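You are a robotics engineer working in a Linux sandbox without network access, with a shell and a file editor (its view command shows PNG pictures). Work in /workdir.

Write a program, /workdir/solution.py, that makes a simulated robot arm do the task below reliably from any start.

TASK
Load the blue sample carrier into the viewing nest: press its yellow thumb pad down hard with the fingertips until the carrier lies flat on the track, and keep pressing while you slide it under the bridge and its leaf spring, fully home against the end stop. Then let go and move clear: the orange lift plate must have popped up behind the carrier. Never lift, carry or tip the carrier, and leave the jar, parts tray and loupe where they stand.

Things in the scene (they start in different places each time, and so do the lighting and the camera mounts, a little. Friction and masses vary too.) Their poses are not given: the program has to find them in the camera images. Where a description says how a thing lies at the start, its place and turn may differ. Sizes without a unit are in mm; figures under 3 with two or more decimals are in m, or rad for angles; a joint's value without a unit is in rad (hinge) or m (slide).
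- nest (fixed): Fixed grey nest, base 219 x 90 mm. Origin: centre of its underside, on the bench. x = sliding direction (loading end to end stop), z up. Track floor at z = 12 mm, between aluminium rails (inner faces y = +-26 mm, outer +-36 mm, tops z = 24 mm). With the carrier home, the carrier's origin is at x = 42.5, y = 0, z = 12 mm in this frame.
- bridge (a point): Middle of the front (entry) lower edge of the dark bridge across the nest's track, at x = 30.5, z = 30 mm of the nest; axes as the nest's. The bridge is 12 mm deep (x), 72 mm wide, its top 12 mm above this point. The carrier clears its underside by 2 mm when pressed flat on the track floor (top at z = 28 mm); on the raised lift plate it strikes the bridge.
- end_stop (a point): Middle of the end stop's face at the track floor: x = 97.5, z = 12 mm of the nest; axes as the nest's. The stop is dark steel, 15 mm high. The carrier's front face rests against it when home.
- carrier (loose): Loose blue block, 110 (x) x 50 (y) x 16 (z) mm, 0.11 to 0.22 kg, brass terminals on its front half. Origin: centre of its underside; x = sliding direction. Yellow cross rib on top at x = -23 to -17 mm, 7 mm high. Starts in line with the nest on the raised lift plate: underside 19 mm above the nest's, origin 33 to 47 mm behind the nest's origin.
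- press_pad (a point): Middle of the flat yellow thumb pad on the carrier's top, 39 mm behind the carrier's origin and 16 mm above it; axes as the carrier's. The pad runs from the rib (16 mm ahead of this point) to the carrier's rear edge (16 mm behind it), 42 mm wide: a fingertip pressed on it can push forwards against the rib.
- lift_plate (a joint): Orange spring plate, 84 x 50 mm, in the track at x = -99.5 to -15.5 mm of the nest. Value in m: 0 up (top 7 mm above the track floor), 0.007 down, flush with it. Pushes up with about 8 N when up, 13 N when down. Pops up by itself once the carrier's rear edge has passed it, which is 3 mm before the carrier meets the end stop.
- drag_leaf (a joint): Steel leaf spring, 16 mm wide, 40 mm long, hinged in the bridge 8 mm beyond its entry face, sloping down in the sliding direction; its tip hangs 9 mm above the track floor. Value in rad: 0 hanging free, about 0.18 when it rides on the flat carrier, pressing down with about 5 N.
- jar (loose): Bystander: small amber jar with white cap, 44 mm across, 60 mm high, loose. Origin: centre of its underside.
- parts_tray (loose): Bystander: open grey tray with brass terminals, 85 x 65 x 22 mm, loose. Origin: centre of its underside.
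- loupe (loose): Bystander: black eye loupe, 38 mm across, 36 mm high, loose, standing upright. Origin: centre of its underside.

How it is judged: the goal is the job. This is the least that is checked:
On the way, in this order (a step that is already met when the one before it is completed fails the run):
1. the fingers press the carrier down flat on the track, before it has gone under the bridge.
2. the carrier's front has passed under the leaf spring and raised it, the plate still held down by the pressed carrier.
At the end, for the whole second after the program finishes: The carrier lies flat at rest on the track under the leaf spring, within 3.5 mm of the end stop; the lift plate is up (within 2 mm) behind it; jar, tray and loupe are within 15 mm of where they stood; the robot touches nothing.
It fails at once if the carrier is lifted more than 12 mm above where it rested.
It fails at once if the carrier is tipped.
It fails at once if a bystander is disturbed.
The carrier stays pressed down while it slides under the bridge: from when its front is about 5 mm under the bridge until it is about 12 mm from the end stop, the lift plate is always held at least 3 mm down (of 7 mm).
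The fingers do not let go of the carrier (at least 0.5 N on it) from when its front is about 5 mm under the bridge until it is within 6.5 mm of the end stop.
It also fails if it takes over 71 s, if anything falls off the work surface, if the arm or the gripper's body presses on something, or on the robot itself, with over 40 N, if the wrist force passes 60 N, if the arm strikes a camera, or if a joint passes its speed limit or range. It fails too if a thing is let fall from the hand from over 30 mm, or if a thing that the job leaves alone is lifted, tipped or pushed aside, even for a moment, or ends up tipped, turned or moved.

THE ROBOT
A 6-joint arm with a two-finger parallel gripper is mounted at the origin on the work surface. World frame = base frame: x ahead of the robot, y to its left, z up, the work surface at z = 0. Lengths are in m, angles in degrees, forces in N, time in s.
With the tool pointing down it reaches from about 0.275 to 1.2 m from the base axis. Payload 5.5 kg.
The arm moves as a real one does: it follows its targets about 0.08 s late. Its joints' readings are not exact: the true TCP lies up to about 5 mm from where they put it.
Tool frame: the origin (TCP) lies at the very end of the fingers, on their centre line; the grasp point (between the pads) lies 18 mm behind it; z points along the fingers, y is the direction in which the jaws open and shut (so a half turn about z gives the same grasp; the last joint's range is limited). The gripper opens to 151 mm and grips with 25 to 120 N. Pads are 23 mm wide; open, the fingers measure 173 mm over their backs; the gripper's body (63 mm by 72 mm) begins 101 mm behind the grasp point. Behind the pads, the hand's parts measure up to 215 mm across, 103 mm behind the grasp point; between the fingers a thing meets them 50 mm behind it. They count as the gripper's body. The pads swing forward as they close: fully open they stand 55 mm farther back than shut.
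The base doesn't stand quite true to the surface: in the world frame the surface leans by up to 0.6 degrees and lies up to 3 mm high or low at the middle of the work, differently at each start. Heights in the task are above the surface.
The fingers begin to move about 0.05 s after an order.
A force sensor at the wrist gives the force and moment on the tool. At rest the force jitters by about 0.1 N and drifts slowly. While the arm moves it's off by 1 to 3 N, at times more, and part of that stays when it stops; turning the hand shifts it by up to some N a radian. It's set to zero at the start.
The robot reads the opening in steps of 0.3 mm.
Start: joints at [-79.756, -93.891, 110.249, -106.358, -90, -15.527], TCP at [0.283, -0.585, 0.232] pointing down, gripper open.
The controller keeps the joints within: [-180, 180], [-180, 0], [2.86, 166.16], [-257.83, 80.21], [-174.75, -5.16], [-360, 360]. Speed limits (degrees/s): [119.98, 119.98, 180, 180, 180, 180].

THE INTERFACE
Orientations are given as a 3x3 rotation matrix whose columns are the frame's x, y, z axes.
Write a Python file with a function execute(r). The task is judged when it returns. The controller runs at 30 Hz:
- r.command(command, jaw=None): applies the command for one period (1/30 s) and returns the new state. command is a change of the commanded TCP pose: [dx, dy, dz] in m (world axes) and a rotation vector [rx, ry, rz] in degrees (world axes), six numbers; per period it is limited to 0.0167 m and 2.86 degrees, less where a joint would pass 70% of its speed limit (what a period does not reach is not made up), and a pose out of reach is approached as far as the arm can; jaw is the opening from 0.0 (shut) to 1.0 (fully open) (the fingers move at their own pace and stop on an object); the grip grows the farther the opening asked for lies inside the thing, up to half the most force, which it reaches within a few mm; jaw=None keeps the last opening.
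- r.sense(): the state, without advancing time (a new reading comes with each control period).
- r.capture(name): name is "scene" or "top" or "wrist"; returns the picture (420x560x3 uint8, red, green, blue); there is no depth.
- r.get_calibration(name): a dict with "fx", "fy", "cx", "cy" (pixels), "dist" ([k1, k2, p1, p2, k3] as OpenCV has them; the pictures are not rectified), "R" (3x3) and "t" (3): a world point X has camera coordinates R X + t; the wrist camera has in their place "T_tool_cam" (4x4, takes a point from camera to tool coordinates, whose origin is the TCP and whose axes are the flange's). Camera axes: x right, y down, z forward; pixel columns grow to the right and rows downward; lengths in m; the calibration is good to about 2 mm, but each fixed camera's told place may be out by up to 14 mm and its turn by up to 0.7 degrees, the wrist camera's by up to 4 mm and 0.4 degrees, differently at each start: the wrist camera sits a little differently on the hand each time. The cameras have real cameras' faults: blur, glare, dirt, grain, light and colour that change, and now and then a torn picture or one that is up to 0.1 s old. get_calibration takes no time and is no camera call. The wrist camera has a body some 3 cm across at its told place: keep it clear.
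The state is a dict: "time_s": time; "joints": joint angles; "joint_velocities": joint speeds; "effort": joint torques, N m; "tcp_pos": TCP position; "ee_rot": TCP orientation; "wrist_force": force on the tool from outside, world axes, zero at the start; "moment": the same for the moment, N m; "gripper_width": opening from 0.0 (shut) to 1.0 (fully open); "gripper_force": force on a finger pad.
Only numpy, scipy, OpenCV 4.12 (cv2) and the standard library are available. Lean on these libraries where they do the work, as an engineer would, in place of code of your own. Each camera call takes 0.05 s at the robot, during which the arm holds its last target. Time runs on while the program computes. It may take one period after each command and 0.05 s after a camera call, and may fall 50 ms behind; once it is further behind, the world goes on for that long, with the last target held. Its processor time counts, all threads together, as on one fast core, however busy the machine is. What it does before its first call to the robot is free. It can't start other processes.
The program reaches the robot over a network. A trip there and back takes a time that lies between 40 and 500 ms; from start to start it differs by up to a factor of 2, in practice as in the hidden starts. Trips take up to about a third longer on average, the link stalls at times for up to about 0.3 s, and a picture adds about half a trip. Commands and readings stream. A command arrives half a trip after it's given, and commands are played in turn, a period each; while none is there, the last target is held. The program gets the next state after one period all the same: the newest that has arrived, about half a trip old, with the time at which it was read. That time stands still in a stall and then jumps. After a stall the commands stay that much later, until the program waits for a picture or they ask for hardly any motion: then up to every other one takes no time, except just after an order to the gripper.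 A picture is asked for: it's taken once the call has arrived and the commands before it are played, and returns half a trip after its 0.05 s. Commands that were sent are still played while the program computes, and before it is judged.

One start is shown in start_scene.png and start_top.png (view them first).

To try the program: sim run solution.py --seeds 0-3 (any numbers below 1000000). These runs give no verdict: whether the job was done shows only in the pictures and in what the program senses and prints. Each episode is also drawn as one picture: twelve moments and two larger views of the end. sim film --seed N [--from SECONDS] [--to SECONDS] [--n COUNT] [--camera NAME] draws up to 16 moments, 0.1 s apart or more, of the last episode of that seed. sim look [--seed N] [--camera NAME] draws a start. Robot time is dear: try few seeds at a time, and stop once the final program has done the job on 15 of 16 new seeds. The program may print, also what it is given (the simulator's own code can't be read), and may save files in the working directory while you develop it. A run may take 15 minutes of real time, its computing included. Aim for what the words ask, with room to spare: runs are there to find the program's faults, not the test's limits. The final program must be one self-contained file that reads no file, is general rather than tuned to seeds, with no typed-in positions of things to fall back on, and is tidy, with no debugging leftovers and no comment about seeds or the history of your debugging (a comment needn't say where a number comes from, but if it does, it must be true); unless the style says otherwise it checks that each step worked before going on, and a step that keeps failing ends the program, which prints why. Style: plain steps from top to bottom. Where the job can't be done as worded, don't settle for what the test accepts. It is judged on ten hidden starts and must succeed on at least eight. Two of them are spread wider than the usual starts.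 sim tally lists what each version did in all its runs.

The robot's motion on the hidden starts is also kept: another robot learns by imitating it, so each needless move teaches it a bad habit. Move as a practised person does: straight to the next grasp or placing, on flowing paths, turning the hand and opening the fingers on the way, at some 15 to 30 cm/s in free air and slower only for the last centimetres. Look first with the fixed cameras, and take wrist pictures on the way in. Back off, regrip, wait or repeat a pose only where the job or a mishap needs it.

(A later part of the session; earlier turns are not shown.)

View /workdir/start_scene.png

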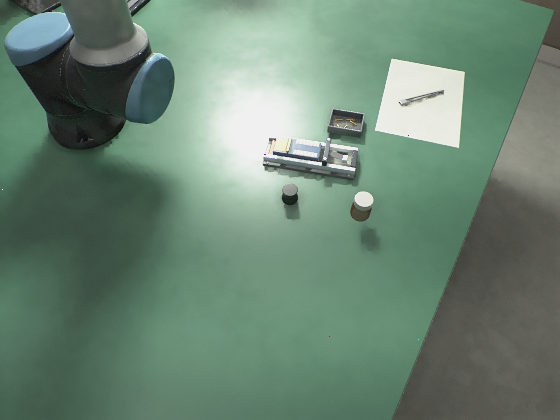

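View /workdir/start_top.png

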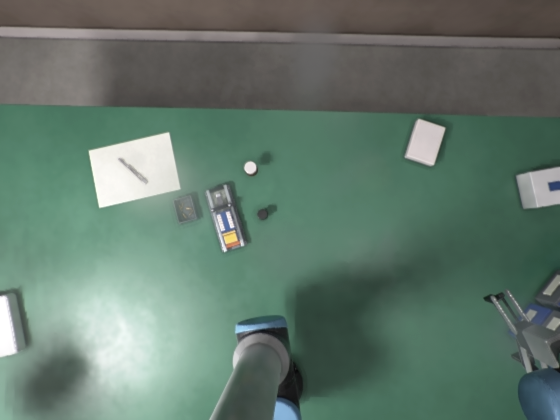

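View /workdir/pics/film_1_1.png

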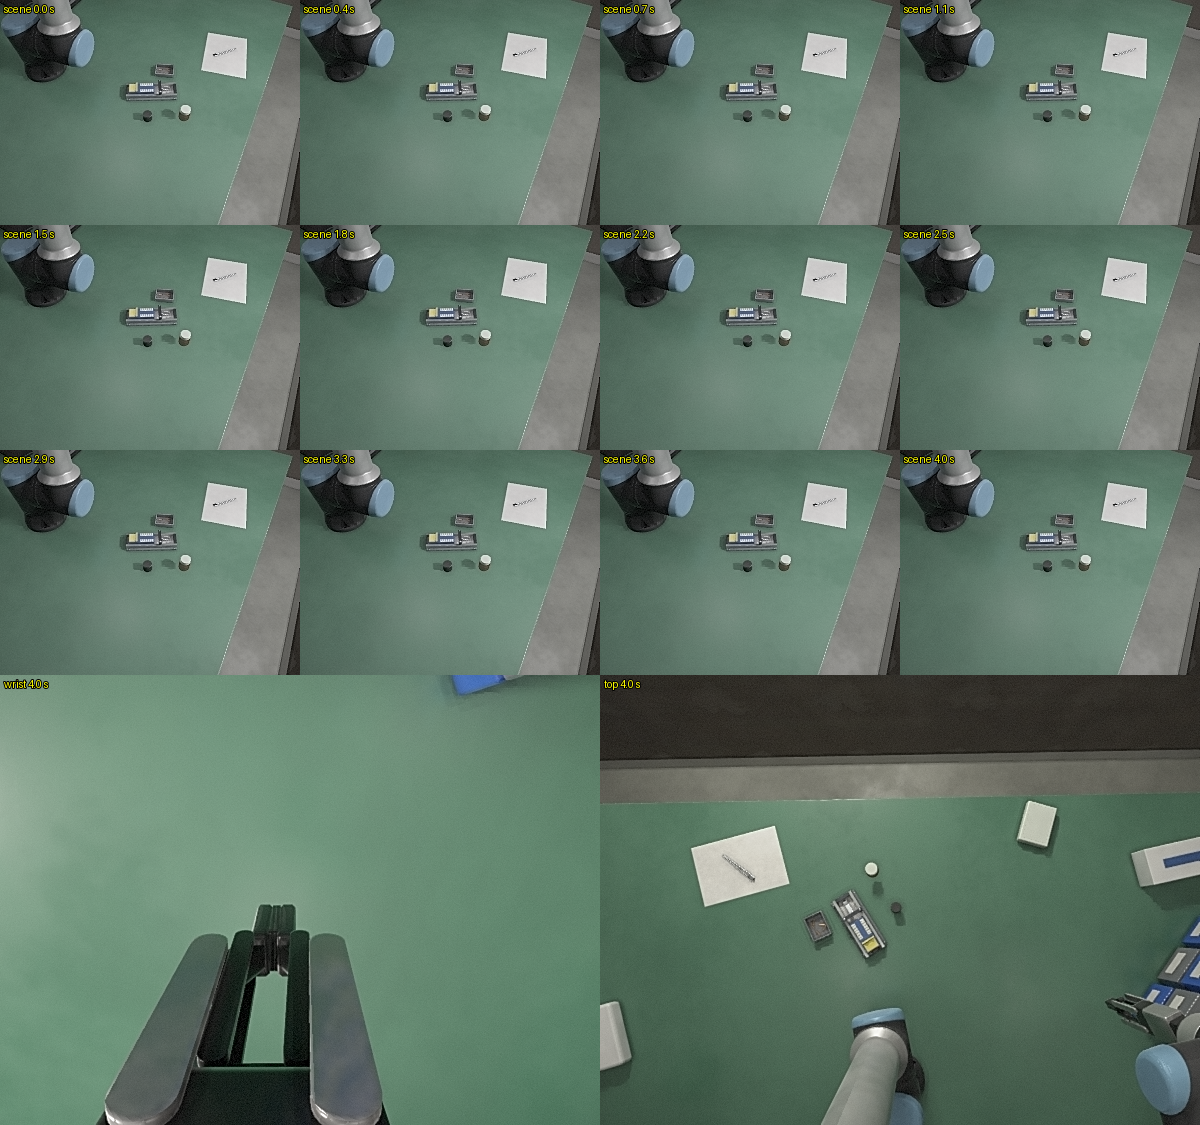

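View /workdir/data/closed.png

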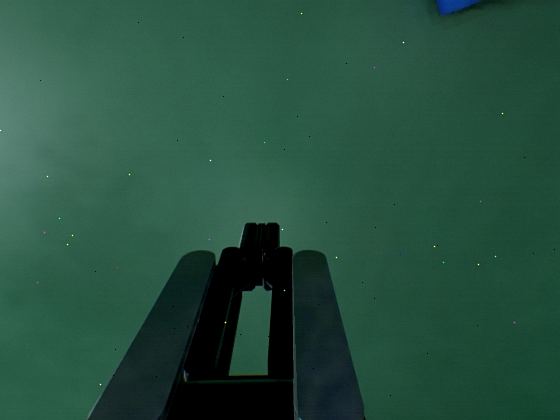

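```bash
cd /workdir; for s in 6 7 8 9 10 11 12 13 14 15 16 17 18 19 20 21 22 23; do sim look --seed $s --camera top;  sim look --seed $s --camera scene; done >/dev/null; ls pics | wc -l
cat > rect.py <<'E'
import numpy as np, cv2, pickle
d=pickle.load(open('data/p0.pkl','rb'))
def project(P,c,R,t):
    K=np.array([[c['fx'],0,c['cx']],[0,c['fy'],c['cy']],[0,0,1]])
    return cv2.projectPoints(P.reshape(-1,3),cv2.Rodrigues(R)[0],t,K,c['dist'])[0].reshape(P.shape[:-1]+(2,))
pairs=[(f'pics/look_{i}.png',f'pics/look_{i+1}.png') for i in list(range(1,13,2))+list(range(14,50,2))]+[('start_top.png','start_scene.png')]
if __name__=='__main__':
    X,Y=np.meshgrid(np.arange(.3,.8,.002),np.arange(-.3,.3,.002))
    P=np.dstack([X,Y,X*0+.035])
    maps=[project(P,d[n][0],d[n][0]['R'],d[n][0]['t']).astype(np.float32) for n in('top','scene')]
    T=[np.hstack([cv2.remap(cv2.imread(f),m,None,cv2.INTER_LINEAR) for f,m in zip(p,maps)]) for p in pairs]
    T=T[1:]
    cv2.imwrite('m1.png',np.vstack([np.hstack(T[i:i+4]) for i in range(0,24,4)]))
E
python3 rect.py
```

View /workdir/m1.png

```text
50
```

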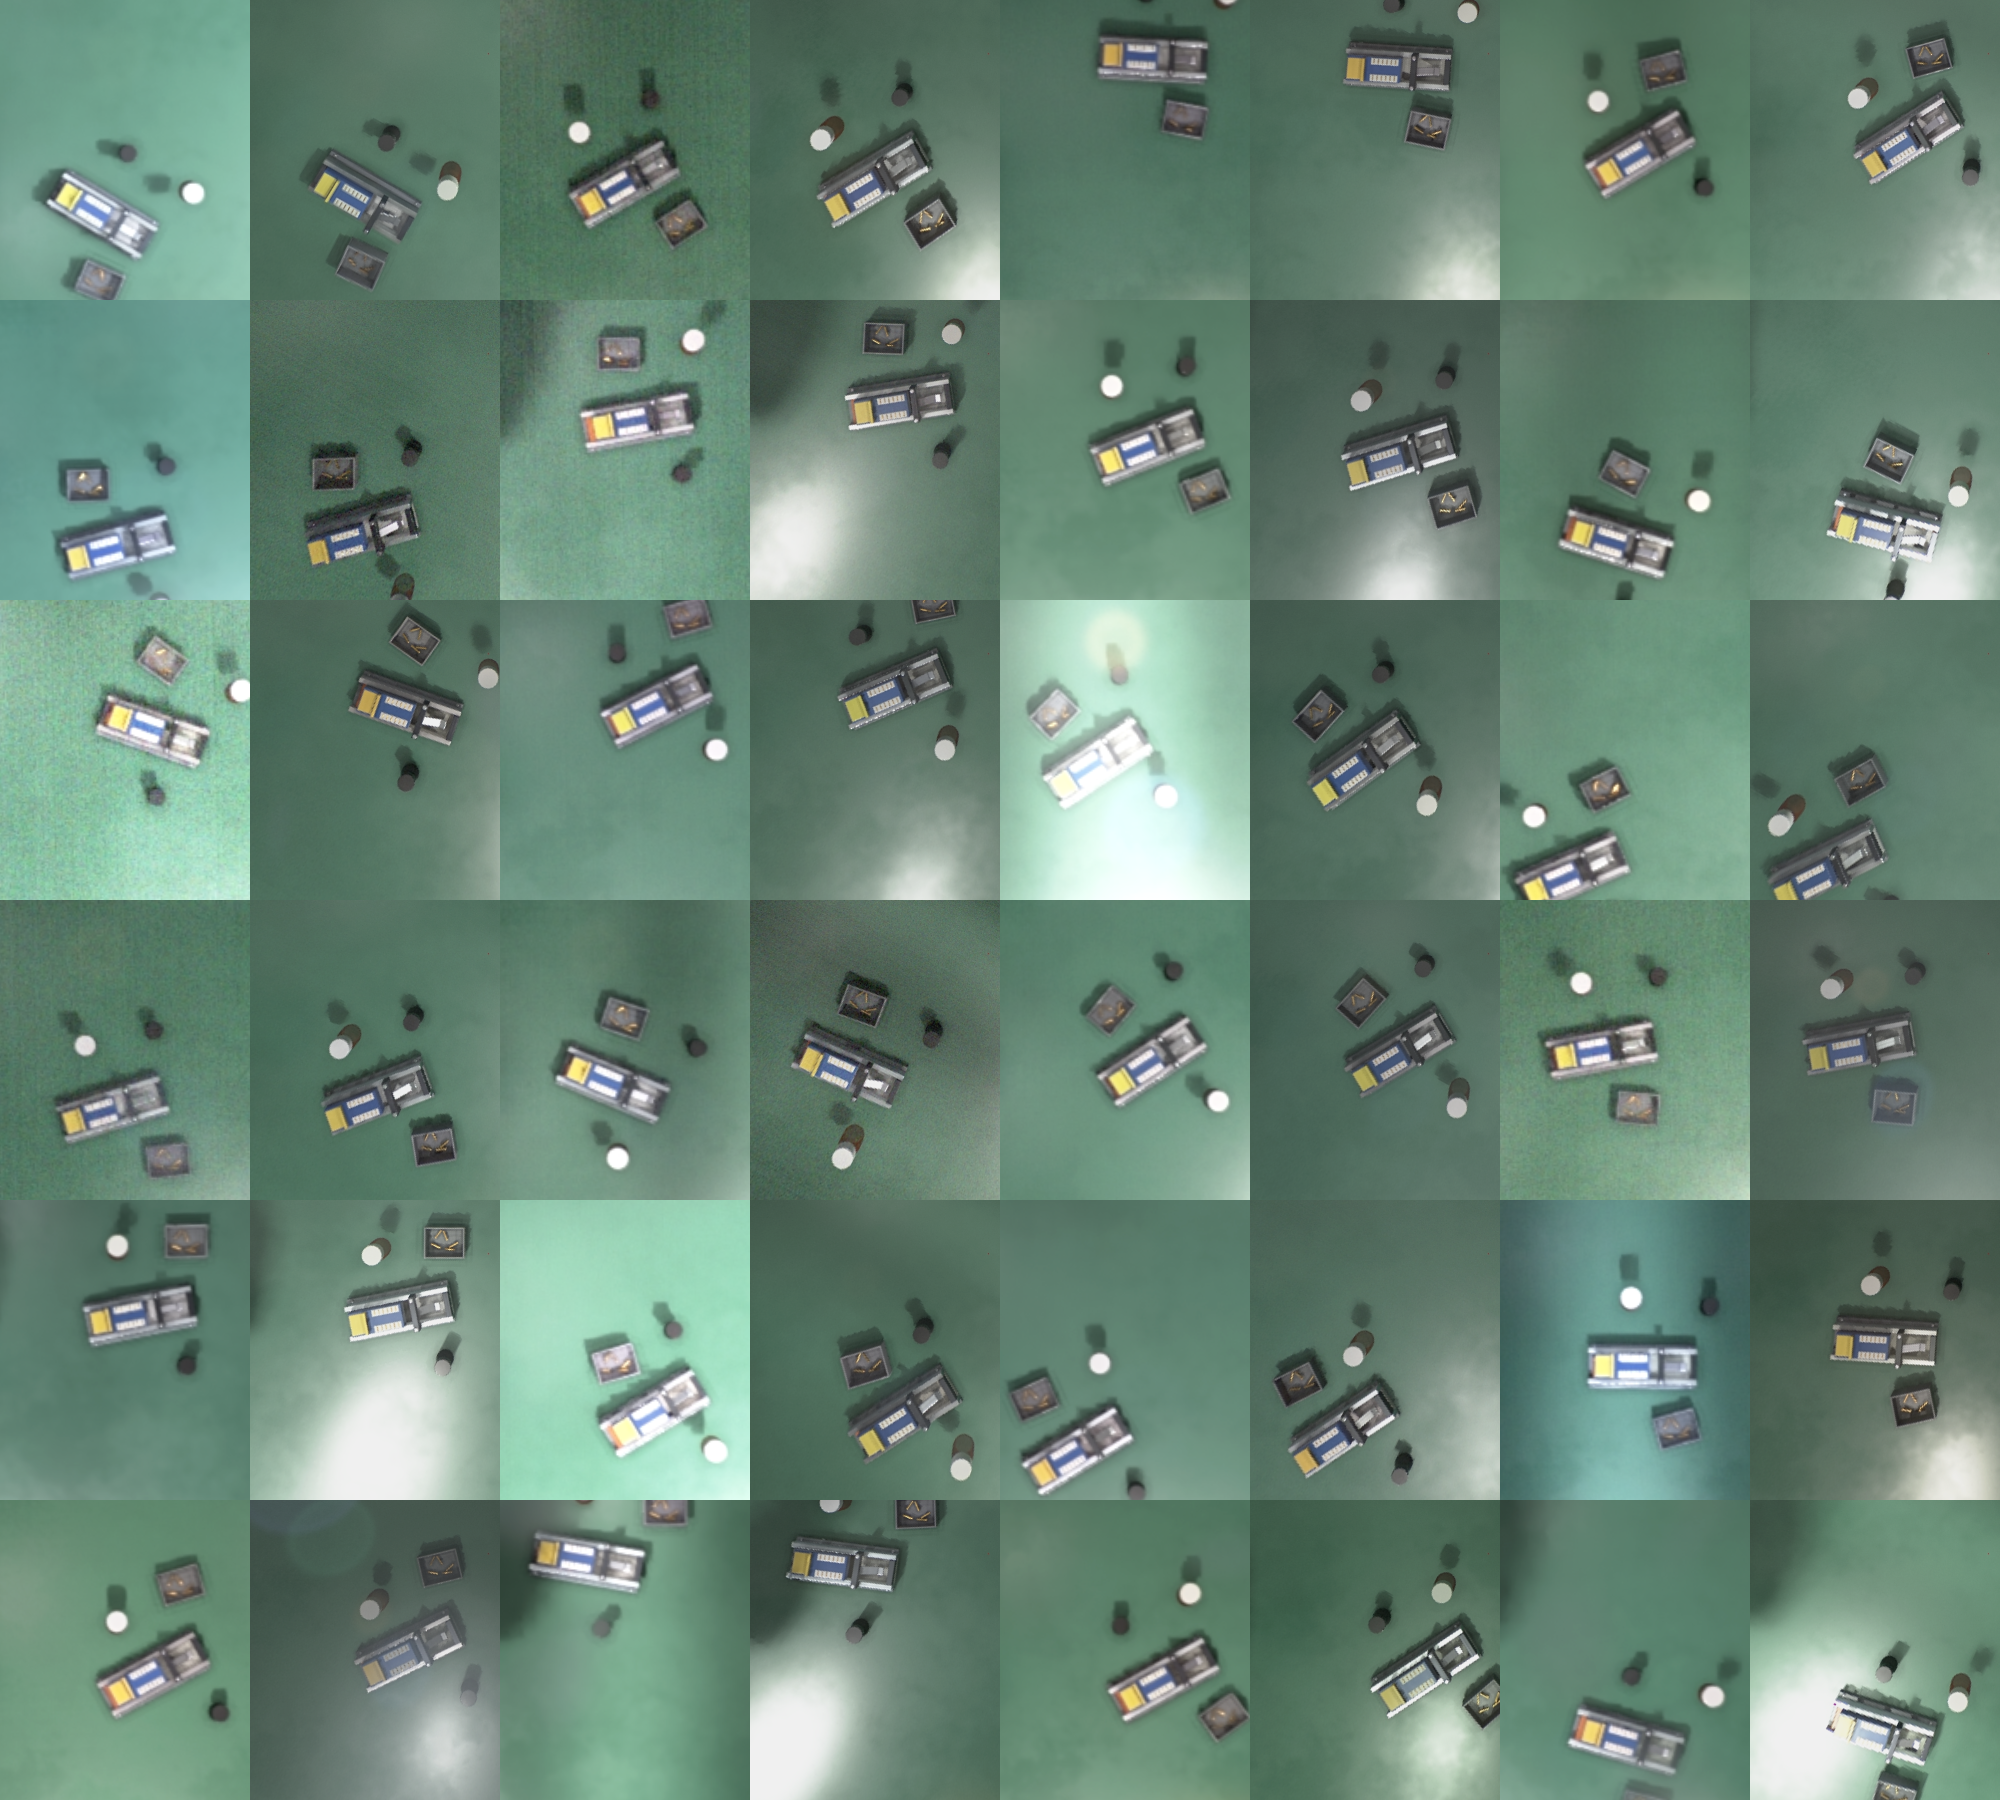

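```bash
cd /workdir; cat > coarse.py <<'E'
import numpy as np, cv2
from scipy.spatial.transform import Rotation
def project(P,c,R,t):
    p=P@R.T+t
    x,y=p[...,0]/p[...,2],p[...,1]/p[...,2]
    k1,k2,p1,p2,k3=c['dist']; q=x*x+y*y; g=1+q*(k1+q*(k2+q*k3))
    return np.stack([c['fx']*(x*g+2*p1*x*y+p2*(q+2*x*x))+c['cx'],c['fy']*(y*g+p1*(q+2*y*y)+2*p2*x*y)+c['cy']],-1).astype(np.float32)
def chroma(im):
    r,g,b=cv2.split(im.astype(np.float32))
    return cv2.merge([(r+g)/2-b,(r+b)/2-g])
def template():
    t=np.zeros((280,280,3),np.uint8); t[:]=(90,140,110)
    for x0,x1,w,c in [(-70,149,45,(120,120,120)),(-55,55,25,(60,90,160)),(-55,-17,21,(210,180,70)),(-5,45,19,(190,190,190)),(-5,45,7,(60,90,160))]:
        t[140-w:140+w,100+x0:100+x1]=c
    return chroma(cv2.GaussianBlur(t,(0,0),3))
def coarse(im,c):
    s=.004
    X,Y=np.meshgrid(np.arange(.15,1.0,s),np.arange(-.55,.55,s))
    P=np.dstack([X,Y,X*0+.035])
    f=chroma(cv2.remap(cv2.GaussianBlur(im,(0,0),.8),project(P,c,c['R'],c['t']),None,cv2.INTER_LINEAR,borderMode=cv2.BORDER_REPLICATE))
    T=template(); out=[]
    for a in range(0,360,6):
        M=cv2.getRotationMatrix2D((99.5,139.5),-a,.25); M[:,2]+=np.array([20,20])-[99.5,139.5]
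        t=cv2.warpAffine(T,M,(41,41),borderMode=cv2.BORDER_REPLICATE)
        m=cv2.matchTemplate(f,t,cv2.TM_CCOEFF_NORMED)
        _,v,_,(i,j)=cv2.minMaxLoc(m)
        out.append((v,X[j+20,i+20],Y[j+20,i+20],(a+180)%360-180))
    out.sort(reverse=True)
    far=max([o[0] for o in out if np.hypot(o[1]-out[0][1],o[2]-out[0][2])>.04]+[0])
    return np.array(out[0]+(far,))
if __name__=='__main__':
    from rect import d,pairs
    import time
    cv2.setNumThreads(1)
    np.set_printoptions(precision=3,suppress=True)
    for p in pairs:
        t=time.time()
        print(*[coarse(cv2.imread(f)[...,::-1].copy(),d[n][0]) for f,n in zip(p,('top','scene'))],round(time.time()-t,2))
E
python3 coarse.py
```

```text
[  0.887   0.446   0.03  -36.      0.547] [  0.889   0.454   0.014 -36.      0.534] 3.56
[ 0.924  0.47   0.11  30.     0.569] [ 0.817  0.486  0.086 24.     0.541] 4.01
[  0.897   0.514   0.086 -30.      0.568] [  0.869   0.506   0.094 -30.      0.562] 3.44
[ 0.905  0.562 -0.19   6.     0.581] [ 0.866  0.546 -0.162  0.     0.541] 4.13
[  0.916   0.55    0.026 -30.      0.548] [  0.902   0.578   0.006 -36.      0.524] 4.85
[  0.903   0.49    0.206 -18.      0.54 ] [  0.822   0.47    0.19  -18.      0.547] 3.98
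[  0.863   0.542  -0.054 -12.      0.553] [  0.858   0.562  -0.082 -12.      0.594] 3.68
[  0.911   0.554   0.006 -24.      0.576] [  0.85    0.55    0.03  -18.      0.572] 3.84
[ 0.863  0.498  0.178 18.     0.579] [ 0.803  0.526  0.158 12.     0.601] 3.65
[ 0.902  0.574 -0.054 18.     0.551] [ 0.843  0.57  -0.086 18.     0.549] 3.59
[  0.92    0.578  -0.074 -24.      0.564] [  0.886   0.546  -0.098 -24.      0.565] 3.37
[  0.806   0.458   0.046 -30.      0.469] [  0.859   0.478   0.062 -36.      0.549] 3.7
[  0.898   0.406   0.266 -24.      0.57 ] [  0.803   0.402   0.27  -30.      0.583] 3.34
[  0.916   0.482   0.13  -18.      0.558] [  0.869   0.506   0.122 -24.      0.529] 3.49
[ 0.924  0.49   0.054 24.     0.595] [ 0.83   0.454  0.034 24.     0.564] 3.58
[  0.9     0.574   0.042 -36.      0.569] [  0.874   0.558   0.034 -36.      0.557] 3.27
[  0.927   0.466   0.006 -12.      0.589] [  0.853   0.474   0.006 -12.      0.567] 3.25
[  0.896   0.538  -0.066 -12.      0.625] [  0.846   0.55   -0.062 -12.      0.56 ] 3.25
[  0.841   0.578   0.142 -30.      0.485] [  0.842   0.57    0.162 -36.      0.566] 3.19
[  0.924   0.418   0.226 -30.      0.543] [  0.872   0.442   0.198 -36.      0.512] 3.21
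[0.892 0.542 0.03  0.    0.6  ] [ 0.827  0.522 -0.01   0.     0.583] 3.27
[  0.925   0.574   0.066 -30.      0.531] [  0.865   0.578   0.026 -30.      0.482] 3.2
[ 0.892  0.434 -0.186 12.     0.611] [ 0.892  0.438 -0.17   6.     0.601] 3.21
[  0.908   0.594   0.078 -30.      0.56 ] [  0.827   0.614   0.074 -36.      0.566] 3.2
[ 0.862  0.518  0.174 18.     0.547] [ 0.645  0.522  0.162 12.     0.516] 3.21
```

```bash
cd /workdir; sed '/^if __name__/,$d' coarse.py > probe1.py; cat >> probe1.py <<'E'
import pickle, time
def execute(r):
    np.set_printoptions(precision=4,suppress=True)
    s=r.sense(); d={'shots':[]}
    for n in ('top','scene'):
        d[n]=(r.get_calibration(n),r.capture(n))
    d['wrist']=r.get_calibration('wrist')
    e=coarse(d['top'][1],d['top'][0]); print(e); d['e']=e
    cur=[s['tcp_pos'].copy(),Rotation.from_matrix(s['ee_rot'])]
    yaw=np.radians(e[3]); u=np.array([np.cos(yaw),np.sin(yaw),0])
    R=Rotation.from_matrix(np.array([u,[u[1],-u[0],0],[0,0,-1]]).T)
    def move(p,T):
        n=int(T*30); dp=p-cur[0]; dr=(R*cur[1].inv()).as_rotvec(degrees=True)
        k=np.linspace(0,1,n+1); w=np.diff(k*k*(3-2*k))
        for a in w: r.command(np.r_[dp*a,dr*a],jaw=0.)
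        cur[:]=p,R
    pad=np.array([e[1],e[2],.035])-.039*u
    for i,(b,h) in enumerate([(0.0,.10),(0.02,.06),(0.02,.035)]):
        move(pad-b*u+[0,0,h],4 if i==0 else .7)
        for _ in range(6): r.command([0]*6)
        im=r.capture('wrist'); s=r.sense(); print(s['time_s'],s['tcp_pos'],cur[0],s['wrist_force'],s['joints'])
        d['shots'].append((im,s))
    pickle.dump(d,open('data/p1_%d.pkl'%int(abs(e[1]*1000)+1e3*int(abs(e[2]*1000))),'wb'))
E
sim run probe1.py --seeds 0-2; python3 -c "
import pickle,glob,cv2,numpy as np
cv2.imwrite('m1.png',np.vstack([np.hstack([s[0][...,::-1] for s in pickle.load(open(f,'rb'))['shots']]) for f in sorted(glob.glob('data/p1_*'))]))"
```

View /workdir/m1.png

```text
seed 0: ran (10.26 s, 0.99 s of it while the program computed)
  peaks (forces smoothed over 0.04 s; joint_speed as a share of its limit): {'wrist_N': 0.71, 'joint_speed': 0.23}
  printed:
    [  0.8941   0.462    0.002  -36.       0.5506]
    6.2583 [0.4304 0.0249 0.135 ] [0.4304 0.0249 0.135 ] [-0.5386  0.0874 -0.0987] [ -20.486  -115.0729  135.7344 -110.6613  -90.0001   15.5135]
    7.5417 [0.4143 0.0367 0.095 ] [0.4143 0.0367 0.095 ] [-0.294   0.4102 -0.0219] [ -19.6724 -115.0618  140.0852 -115.0232  -90.0001   16.3274]
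    8.8333 [0.4143 0.0367 0.07  ] [0.4143 0.0367 0.07  ] [-0.6063  0.0734  0.0938] [ -19.6726 -113.3824  142.0471 -118.6642  -90.0002   16.3276]
seed 1: ran (9.47 s, 0.72 s of it while the program computed)
  peaks (forces smoothed over 0.04 s; joint_speed as a share of its limit): {'wrist_N': 0.79, 'joint_speed': 0.27}
  printed:
    [ 0.9239  0.47    0.11   30.      0.5692]
    5.6917 [0.4362 0.0905 0.135 ] [0.4362 0.0905 0.135 ] [0.0604 0.9497 0.167 ] [ -11.2679 -113.1381  134.7092 -111.5706  -90.      -41.2688]
    6.9 [0.4189 0.0805 0.095 ] [0.4189 0.0805 0.095 ] [0.3504 1.343  0.0661] [ -13.1958 -113.531   139.303  -115.7717  -90.0001  -43.1953]
    8.0917 [0.4189 0.0805 0.07  ] [0.4189 0.0805 0.07  ] [0.3208 1.0784 0.3503] [ -13.1954 -111.838   141.2317 -119.3931  -90.      -43.1953]
seed 2: ran (10.17 s, 0.88 s of it while the program computed)
  peaks (forces smoothed over 0.04 s; joint_speed as a share of its limit): {'wrist_N': 0.94, 'joint_speed': 0.26}
  printed:
    [  0.8988   0.53     0.062  -30.       0.5723]
    6.15 [0.4962 0.0815 0.135 ] [0.4962 0.0815 0.135 ] [-0.0568  0.0356  0.1722] [ -10.9161 -105.9331  130.3118 -114.3784  -90.0001   19.0834]
    7.4417 [0.4789 0.0915 0.095 ] [0.4789 0.0915 0.095 ] [-0.1626  0.0605  0.1754] [ -10.0916 -105.5073  134.5185 -119.0109  -90.       19.9083]
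    8.75 [0.4789 0.0915 0.07  ] [0.4789 0.0915 0.07  ] [ 0.1273 -0.0418 -0.0311] [ -10.0918 -103.8063  136.2743 -122.4675  -90.0001   19.9083]
seed 0 drawn, picture: /workdir/pics/film_4_0.png
seed 1 drawn, picture: /workdir/pics/film_4_1.png
seed 2 drawn, picture: /workdir/pics/film_4_2.png
3 run
```

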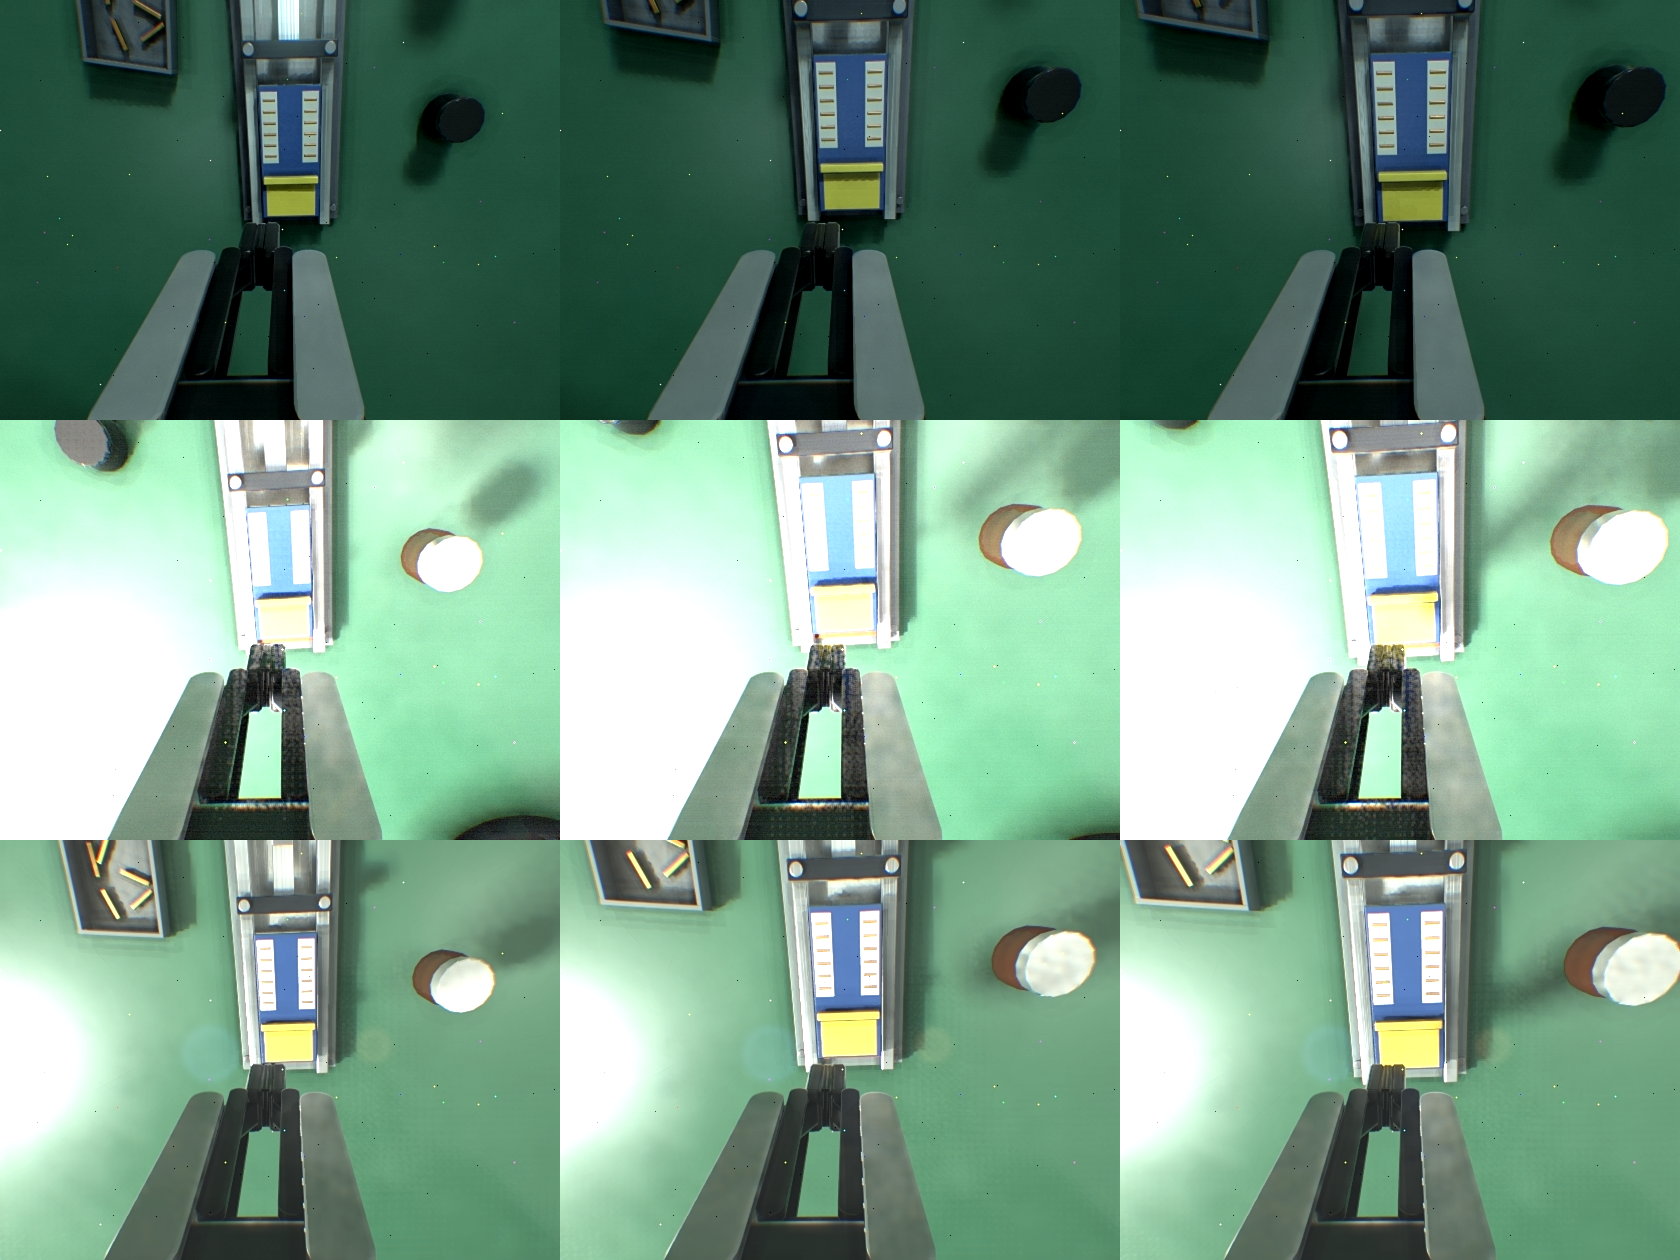

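```bash
cd /workdir; cat > z.py <<'E'
import pickle,glob,cv2,numpy as np
from coarse import project
rows=[];tips=[]
for f in sorted(glob.glob('data/p1_*')):
    d=pickle.load(open(f,'rb')); c=d['wrist']; print(f,c['T_tool_cam'].round(4),c['fx'],c['cx'],c['cy'])
    im,s=d['shots'][1]
    T=np.eye(4);T[:3,:3]=s['ee_rot'];T[:3,3]=s['tcp_pos']
    W=np.linalg.inv(T@c['T_tool_cam'])
    X,Y=np.meshgrid(np.arange(-.02,.17,.000125),np.arange(-.04,.055,.000125*1.0))
    P=s['tcp_pos']+X[...,None]*s['ee_rot'][:,0]+Y[...,None]*s['ee_rot'][:,1];P[...,2]=.035
    rows.append(cv2.remap(im,project(P,c,W[:3,:3],W[:3,3]),None,cv2.INTER_CUBIC)[100:700,:,::-1])
    W=np.linalg.inv(c['T_tool_cam'])
    z=cv2.resize(im[205:275,230:300,::-1],None,fx=8,fy=8,interpolation=cv2.INTER_CUBIC)
    z=(255*(z/255.)**.6).astype(np.uint8)
    for p in project(np.array([[.0115,-.0115,0],[.0115,0,0],[.0115,.0115,0],[0,0,0]]),c,W[:3,:3],W[:3,3]):
        print(p); cv2.circle(z,tuple(((p-[230,205]+.5)*8).astype(int).tolist()),3,(0,0,255),-1)
    tips.append(z)
cv2.imwrite('m1.png',np.vstack(rows));cv2.imwrite('m2.png',np.hstack(tips))
E
python3 z.py
```

View /workdir/m1.png

View /workdir/m2.png

```text
data/p1_110470.pkl [[-4.000e-04 -9.344e-01 -3.562e-01  9.670e-02]
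 [ 1.000e+00 -6.000e-04  5.000e-04  1.090e-02]
 [-7.000e-04 -3.562e-01  9.344e-01 -2.240e-01]
 [ 0.000e+00  0.000e+00  0.000e+00  1.000e+00]] 388.41249999999997 283.1575 218.01375
[246.61632 217.68205]
[265.29764 217.67108]
[283.93933 217.65988]
[265.60013 234.80803]
data/p1_2462.pkl [[-4.000e-04 -9.344e-01 -3.562e-01  9.670e-02]
 [ 1.000e+00 -6.000e-04  5.000e-04  1.090e-02]
 [-7.000e-04 -3.562e-01  9.344e-01 -2.240e-01]
 [ 0.000e+00  0.000e+00  0.000e+00  1.000e+00]] 388.41249999999997 283.1575 218.01375
[246.62173 217.68202]
[265.30292 217.67105]
[283.94452 217.65985]
[265.60532 234.80789]
data/p1_62530.pkl [[-4.000e-04 -9.344e-01 -3.562e-01  9.670e-02]
 [ 1.000e+00 -6.000e-04  5.000e-04  1.090e-02]
 [-7.000e-04 -3.562e-01  9.344e-01 -2.240e-01]
 [ 0.000e+00  0.000e+00  0.000e+00  1.000e+00]] 388.41249999999997 283.1575 218.01375
[246.60727 217.68694]
[265.2886  217.67596]
[283.9303  217.66476]
[265.59125 234.81282]
```

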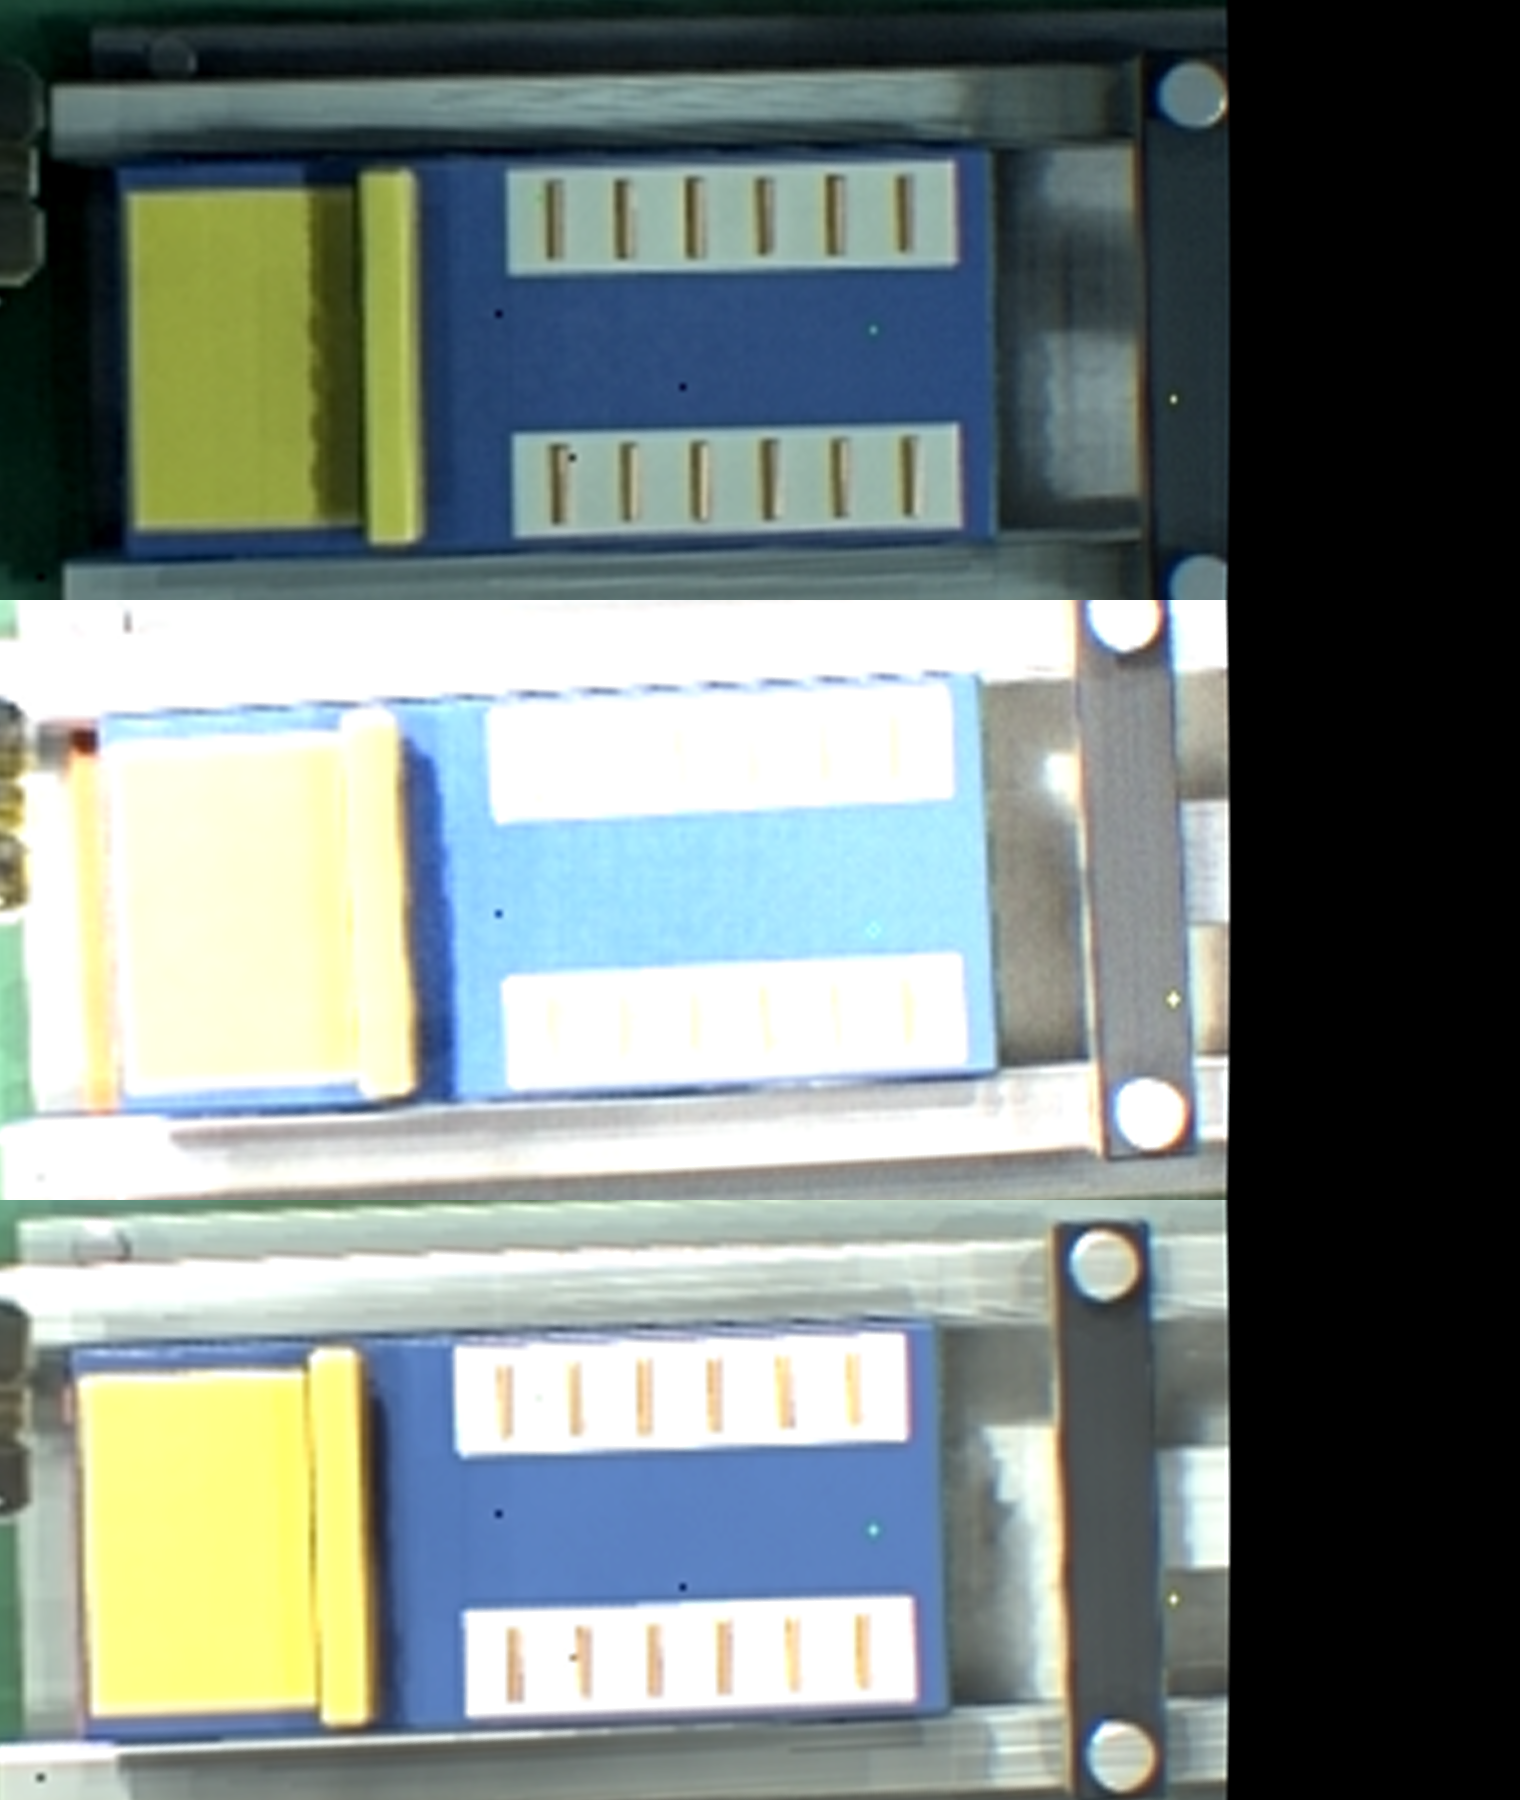

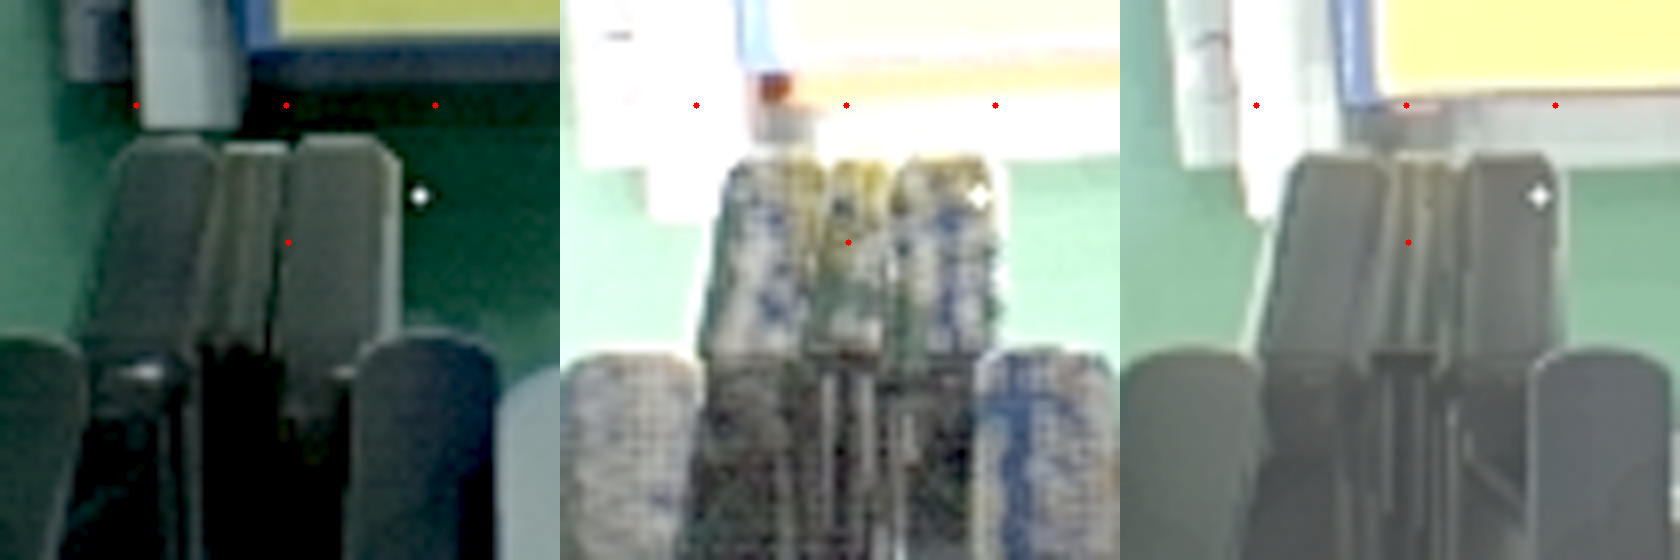

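```bash
cd /workdir; cat > vis.py <<'E'
import cv2
import numpy as np
from scipy.optimize import minimize
from scipy.spatial.transform import Rotation

MM = 0.001
TOP_RAISED = 0.035
BLUE, YELLOW, PALE, GREY, BENCH = (60, 90, 160), (210, 180, 70), (190,) * 3, (120,) * 3, (90, 140, 110)
# Patches as (x from, x to, half width, colour) in mm of the carrier's frame, painted in order.
PATCHES = [(-70, 149, 45, GREY), (-55, 55, 25, BLUE), (-55, -23, 21, YELLOW), (-25, -17, 23, YELLOW),
           (-6, 50, 23, PALE), (-6, 50, 10, BLUE)]

def heading(yaw):
    return Rotation.from_euler("z", yaw, degrees=True).as_matrix()

class Picture:
    def __init__(self, image, cal, state=None):
        self.image, self.cal = cv2.medianBlur(image, 3).astype(np.float32), cal
        if "T_tool_cam" in cal:
            mount = np.asarray(cal["T_tool_cam"])
            self.axes = state["ee_rot"] @ mount[:3, :3]
            self.eye = state["tcp_pos"] + state["ee_rot"] @ mount[:3, 3]
        else:
            self.axes = np.asarray(cal["R"]).T
            self.eye = -self.axes @ cal["t"]

    def pixels(self, points):
        c = self.cal
        p = (points - self.eye) @ self.axes
        x, y = p[..., 0] / p[..., 2], p[..., 1] / p[..., 2]
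        k1, k2, p1, p2, k3 = c["dist"]
        q = x * x + y * y
        radial = 1 + q * (k1 + q * (k2 + q * k3))
        u = c["fx"] * (x * radial + 2 * p1 * x * y + p2 * (q + 2 * x * x)) + c["cx"]
        v = c["fy"] * (y * radial + 2 * p2 * x * y + p1 * (q + 2 * y * y)) + c["cy"]
        return np.stack([u, v], -1).astype(np.float32)

    def plan_view(self, origin, yaw, xs, ys):
        x, y = np.meshgrid(xs * MM, ys * MM)
        points = origin + np.dstack([x, y, 0 * x]) @ heading(yaw).T
        return cv2.remap(self.image, self.pixels(points), None, cv2.INTER_LINEAR, borderMode=cv2.BORDER_REPLICATE)

def paint(xs, ys, yaw=0.0):
    x, y = np.meshgrid(xs, ys)
    c, s = np.cos(np.radians(yaw)), np.sin(np.radians(yaw))
    x, y = c * x + s * y, c * y - s * x
    step = xs[1] - xs[0]
    image = np.full(x.shape + (3,), BENCH, np.float32)
    for x0, x1, half, colour in PATCHES:
        inside = np.minimum(np.minimum(x - x0, x1 - x), half - np.abs(y))
        image += np.clip(inside / step + 0.5, 0, 1)[..., None] * (np.array(colour) - image)
    return image

def chroma(image):
    r, g, b = cv2.split(image)
    return cv2.merge([(r + g) / 2 - b, (r + b) / 2 - g])

def blueness(image):
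    r, _, b = cv2.split(image)
    return (b - r) / (b + r + 30)

def search(pic, origin, yaw, reach, turns, step, size=80):
    span = np.arange(-(size//step), size//step + 1) * step
    n=len(span)//2
    xs, ys = (np.arange(-(a//step)-n, a//step + n + 1) * step for a in reach)
    view = chroma(pic.plan_view(origin, yaw, xs, ys))
    found = []
    for turn in turns:
        scores = cv2.matchTemplate(view, chroma(paint(span, span, turn)), cv2.TM_CCOEFF_NORMED)
        _, score, _, (i, j) = cv2.minMaxLoc(scores)
        found.append((score, xs[i+n], ys[j+n], turn))
    score, x, y, turn = max(found)
    return score, origin + heading(yaw) @ [x * MM, y * MM, 0], yaw + turn

def refine(pic, origin, yaw, front=58):
    xs, ys = np.arange(-57, front, 1.0), np.arange(-27, 27.1, 1.0)
    def detail(image):
        f=blueness(image)
        f=cv2.GaussianBlur(f,(0,0),1.0)-cv2.GaussianBlur(f,(0,0),4.0)
        return f
    model = detail(paint(xs, ys))
    ray = (origin - pic.eye) / np.linalg.norm(origin - pic.eye)
    def pose(p):
        return origin + MM * (np.array([p[0], p[1], 0]) + 3 * p[2] * ray), yaw + p[3]
    def mismatch(p):
        return -cv2.matchTemplate(detail(pic.plan_view(*pose(p), xs, ys)), model, cv2.TM_CCOEFF_NORMED)[0, 0]
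    fit = minimize(mismatch, np.zeros(4), method="Nelder-Mead", options=dict(initial_simplex=np.vstack([np.zeros(4), 1.5*np.eye(4)]), xatol=0.05, fatol=1e-3))
    return -fit.fun, *pose(fit.x), fit.nfev

def bridge(pic, origin, yaw, lo, hi, rise):
    step=0.5
    xs, ys = np.arange(lo-9, hi+9.1, step), np.arange(-40, 40.1, step)
    view = np.log(pic.plan_view(origin + [0, 0, rise], yaw, xs, ys).mean(2) + 20)
    x, y = np.meshgrid(np.arange(-9, 9.1, step), np.arange(-37, 37.1, step))
    model = ((np.abs(x) > 6) | (np.hypot(x, np.abs(y) - 31) < 4)).astype(np.float32)
    hp=lambda f: cv2.GaussianBlur(f,(0,0),1.5)-cv2.GaussianBlur(f,(0,0),5)
    _, score, _, (i, j) = cv2.minMaxLoc(cv2.matchTemplate(hp(view), hp(model), cv2.TM_CCOEFF_NORMED))
    return score, lo + i * step, j*step-3

if __name__=='__main__':
    import pickle,glob,time
    cv2.setNumThreads(1)
    np.set_printoptions(precision=2,suppress=True)
    for f in sorted(glob.glob('data/p1_*')):
        d=pickle.load(open(f,'rb')); e=d['e']; print(e*[1,1e3,1e3,1,1])
        for n in ('top','scene'):
            t=time.time(); pic=Picture(d[n][1],d[n][0])
            sc,o,y=search(pic,np.array([.55,0,.035]),0,(300,420),range(0,360,10),6)
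            sc2,o2,y2=search(pic,o,y,(12,12),range(-8,9,2),3)
            print(n,round(sc,2),o*1e3,y,round(sc2,2),o2*1e3,y2,round(time.time()-t,3))
        for im,s in d['shots']:
            t=time.time()
            pic=Picture(im,d['wrist'],s)
            sc,o,y=search(pic,np.array([e[1],e[2],.035]),e[3],(40,40),range(-12,13,3),2,60)
            t1=time.time()
            sc2,o2,y2,n=refine(pic,o,y)
            b=bridge(pic,o2,y2,62,92,.007)
            print('  %.2f'%sc,o*1e3,y,'%.2f'%sc2,o2*1e3,'%.2f'%y2,n,np.array(b),round(t1-t,3),round(time.time()-t1,3))
E
python3 vis.py
```

```text
[  0.92 470.   110.    30.     0.57]
top 0.92 [466. 108.  35.] 30 0.91 [468.6 109.5  35. ] 30 0.503
scene 0.83 [484.  90.  35.] 30 0.81 [484.  90.  35.] 30 0.498
  0.92 [469.34  91.14  35.  ] 33.0 0.89 [470.84  91.35  38.73] 31.20 83 [ 0.58 77.5   0.  ] 0.08 0.364
  0.91 [469.34  91.14  35.  ] 33.0 0.90 [470.56  91.48  36.87] 31.16 79 [ 0.44 78.    0.  ] 0.08 0.347
  0.91 [469.34  91.14  35.  ] 33.0 0.91 [470.53  91.42  36.19] 31.09 62 [ 0.44 78.    0.5 ] 0.08 0.273
[  0.89 462.     2.   -36.     0.55]
top 0.87 [460.   6.  35.] 330 0.89 [462.6   4.5  35. ] 326 0.499
scene 0.86 [442.  12.  35.] 330 0.89 [440.5   9.4  35. ] 326 0.502
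  0.75 [446.41   0.96  35.  ] -33.0 0.74 [448.58  -0.15  38.59] -33.02 78 [ 0.62 71.5  -0.5 ] 0.08 0.344
  0.75 [448.03  -0.21  35.  ] -33.0 0.76 [448.6   -0.09  36.01] -33.03 74 [ 0.63 72.    0.  ] 0.08 0.326
  0.79 [448.03  -0.21  35.  ] -33.0 0.78 [448.74  -0.29  40.75] -33.12 80 [ 0.49 71.5  -0.5 ] 0.081 0.369
[  0.9  530.    62.   -30.     0.57]
top 0.87 [526.  60.  35.] 330 0.88 [527.5  62.6  35. ] 330 0.501
scene 0.86 [514.  66.  35.] 330 0.87 [511.4  67.5  35. ] 330 0.495
  0.94 [509.14  57.88  35.  ] -27.0 0.88 [509.98  57.09  35.49] -28.06 76 [ 0.68 74.5   0.  ] 0.079 0.328
  0.93 [509.14  57.88  35.  ] -27.0 0.91 [510.02  57.52  34.18] -28.02 61 [ 0.72 74.5   0.  ] 0.08 0.27
  0.93 [509.14  57.88  35.  ] -27.0 0.90 [509.96  57.74  34.25] -27.89 68 [ 0.71 74.5  -0.5 ] 0.081 0.299
```

```bash
cd /workdir; sed '/^if __name__/,$d' vis.py > probe2.py; cat >> probe2.py <<'E'
import pickle
def execute(r):
    np.set_printoptions(precision=4,suppress=True)
    s=r.sense(); d={'shots':[]}; log=[]
    for n in ('top','scene'):
        d[n]=(r.get_calibration(n),r.capture(n))
    d['wrist']=r.get_calibration('wrist')
    sc,o,y=search(Picture(d['top'][1],d['top'][0]),np.array([.55,0,.035]),0,(300,420),range(-60,61,5),6)
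    cur=[s['tcp_pos'].copy(),Rotation.from_matrix(s['ee_rot'])]
    def step(dp,dr=(0,0,0)):
        s=r.command(np.r_[dp,dr],jaw=0.); cur[0]=cur[0]+dp
        log.append(np.r_[s['time_s'],cur[0],s['tcp_pos'],s['wrist_force'],s['moment'],s['gripper_width']]); return s
    def move(p,yaw,T):
        R=Rotation.from_matrix(heading(yaw)@np.diag([1,-1,-1.]))
        n=int(T*30); dp=p-cur[0]; dr=(R*cur[1].inv()).as_rotvec(degrees=True)
        k=np.linspace(0,1,n+1); w=np.diff(k*k*(3-2*k))
        for a in w: step(dp*a,dr*a)
        cur[1]=R
    def wait(n):
        return np.mean([step(np.zeros(3))['wrist_force'] for _ in range(n)][-4:],0)
    def shot():
        wait(6); im=r.capture('wrist'); s=r.sense(); d['shots'].append((im,s)); return Picture(im,d['wrist'],s)
    move(o+heading(y)@[-.029,0,.14],y,3.5)
    pic=shot()
    sc,o,y=search(pic,o,y,(40,40),range(-12,13,3),2,60)
    sc2,o,y,n=refine(pic,o,y); b=bridge(pic,o,y,62,92,.007); print(sc,sc2,o,y,b)
    H=heading(y); u=H[:,0]; d['pose']=o,y,b
    move(o+H@[-.042,0,.012],y,1.2)
    f0=wait(12); d['f0']=f0
    F=lambda s:(s['wrist_force']-f0)@H
    for i in range(150):
        if F(step(np.array([0,0,-.0002])))[2]>9: break
    for i in range(200):
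        if F(step(np.array([0,0,-.00005])))[2]>22: break
    wait(15)
    x0=cur[0]@u; travel=(79-(36.5-b[1])-36.5)*MM; print(travel)
    s=step(np.zeros(3))
    while cur[0]@u-x0<travel+.016:
        f=F(s)
        if f[0]<-32 or np.linalg.norm(f)>48: break
        v=.012 if cur[0]@u-x0<travel-.004 else .003
        s=step(u*v/30+np.array([0,0,np.clip((f[2]-24)*2e-6,-3e-5,3e-5)]))
    wait(10); shot()
    move(cur[0]+H@[-.002,0,.02],y,1.)
    move(cur[0]+H@[-.0,0,.06],y,1.); shot()
    move(cur[0]+H@[-.05,0,.04],y,1.); shot()
    d['after']=r.capture('scene'),r.capture('top')
    d['log']=np.array(log)
    pickle.dump(d,open('data/p2_%d.pkl'%int(abs(o[0]*1000)),'wb'))
E
sim run probe2.py --seeds 3; ls data; python3 -c "import matplotlib"
```

```text
seed 3: ran (29.07 s, 0.47 s of it while the program computed)
  peaks (forces smoothed over 0.04 s; joint_speed as a share of its limit): {'wrist_N': 56.98, 'joint_speed': 0.16}
  printed:
    0.9159691333770752 0.8941956162452698 [ 0.5517 -0.1863  0.0379] 5.908549975281597 (0.5047436952590942, 81.0, 1.0)
    0.08700000000000001
seed 3 drawn, picture: /workdir/pics/film_5_3.png
1 run
closed.png
p0.pkl
p1_110470.pkl
p1_2462.pkl
p1_62530.pkl
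p2_551.pkl
Traceback (most recent call last):
  File "<string>", line 1, in <module>
    import matplotlib
ModuleNotFoundError: No module named 'matplotlib'
```

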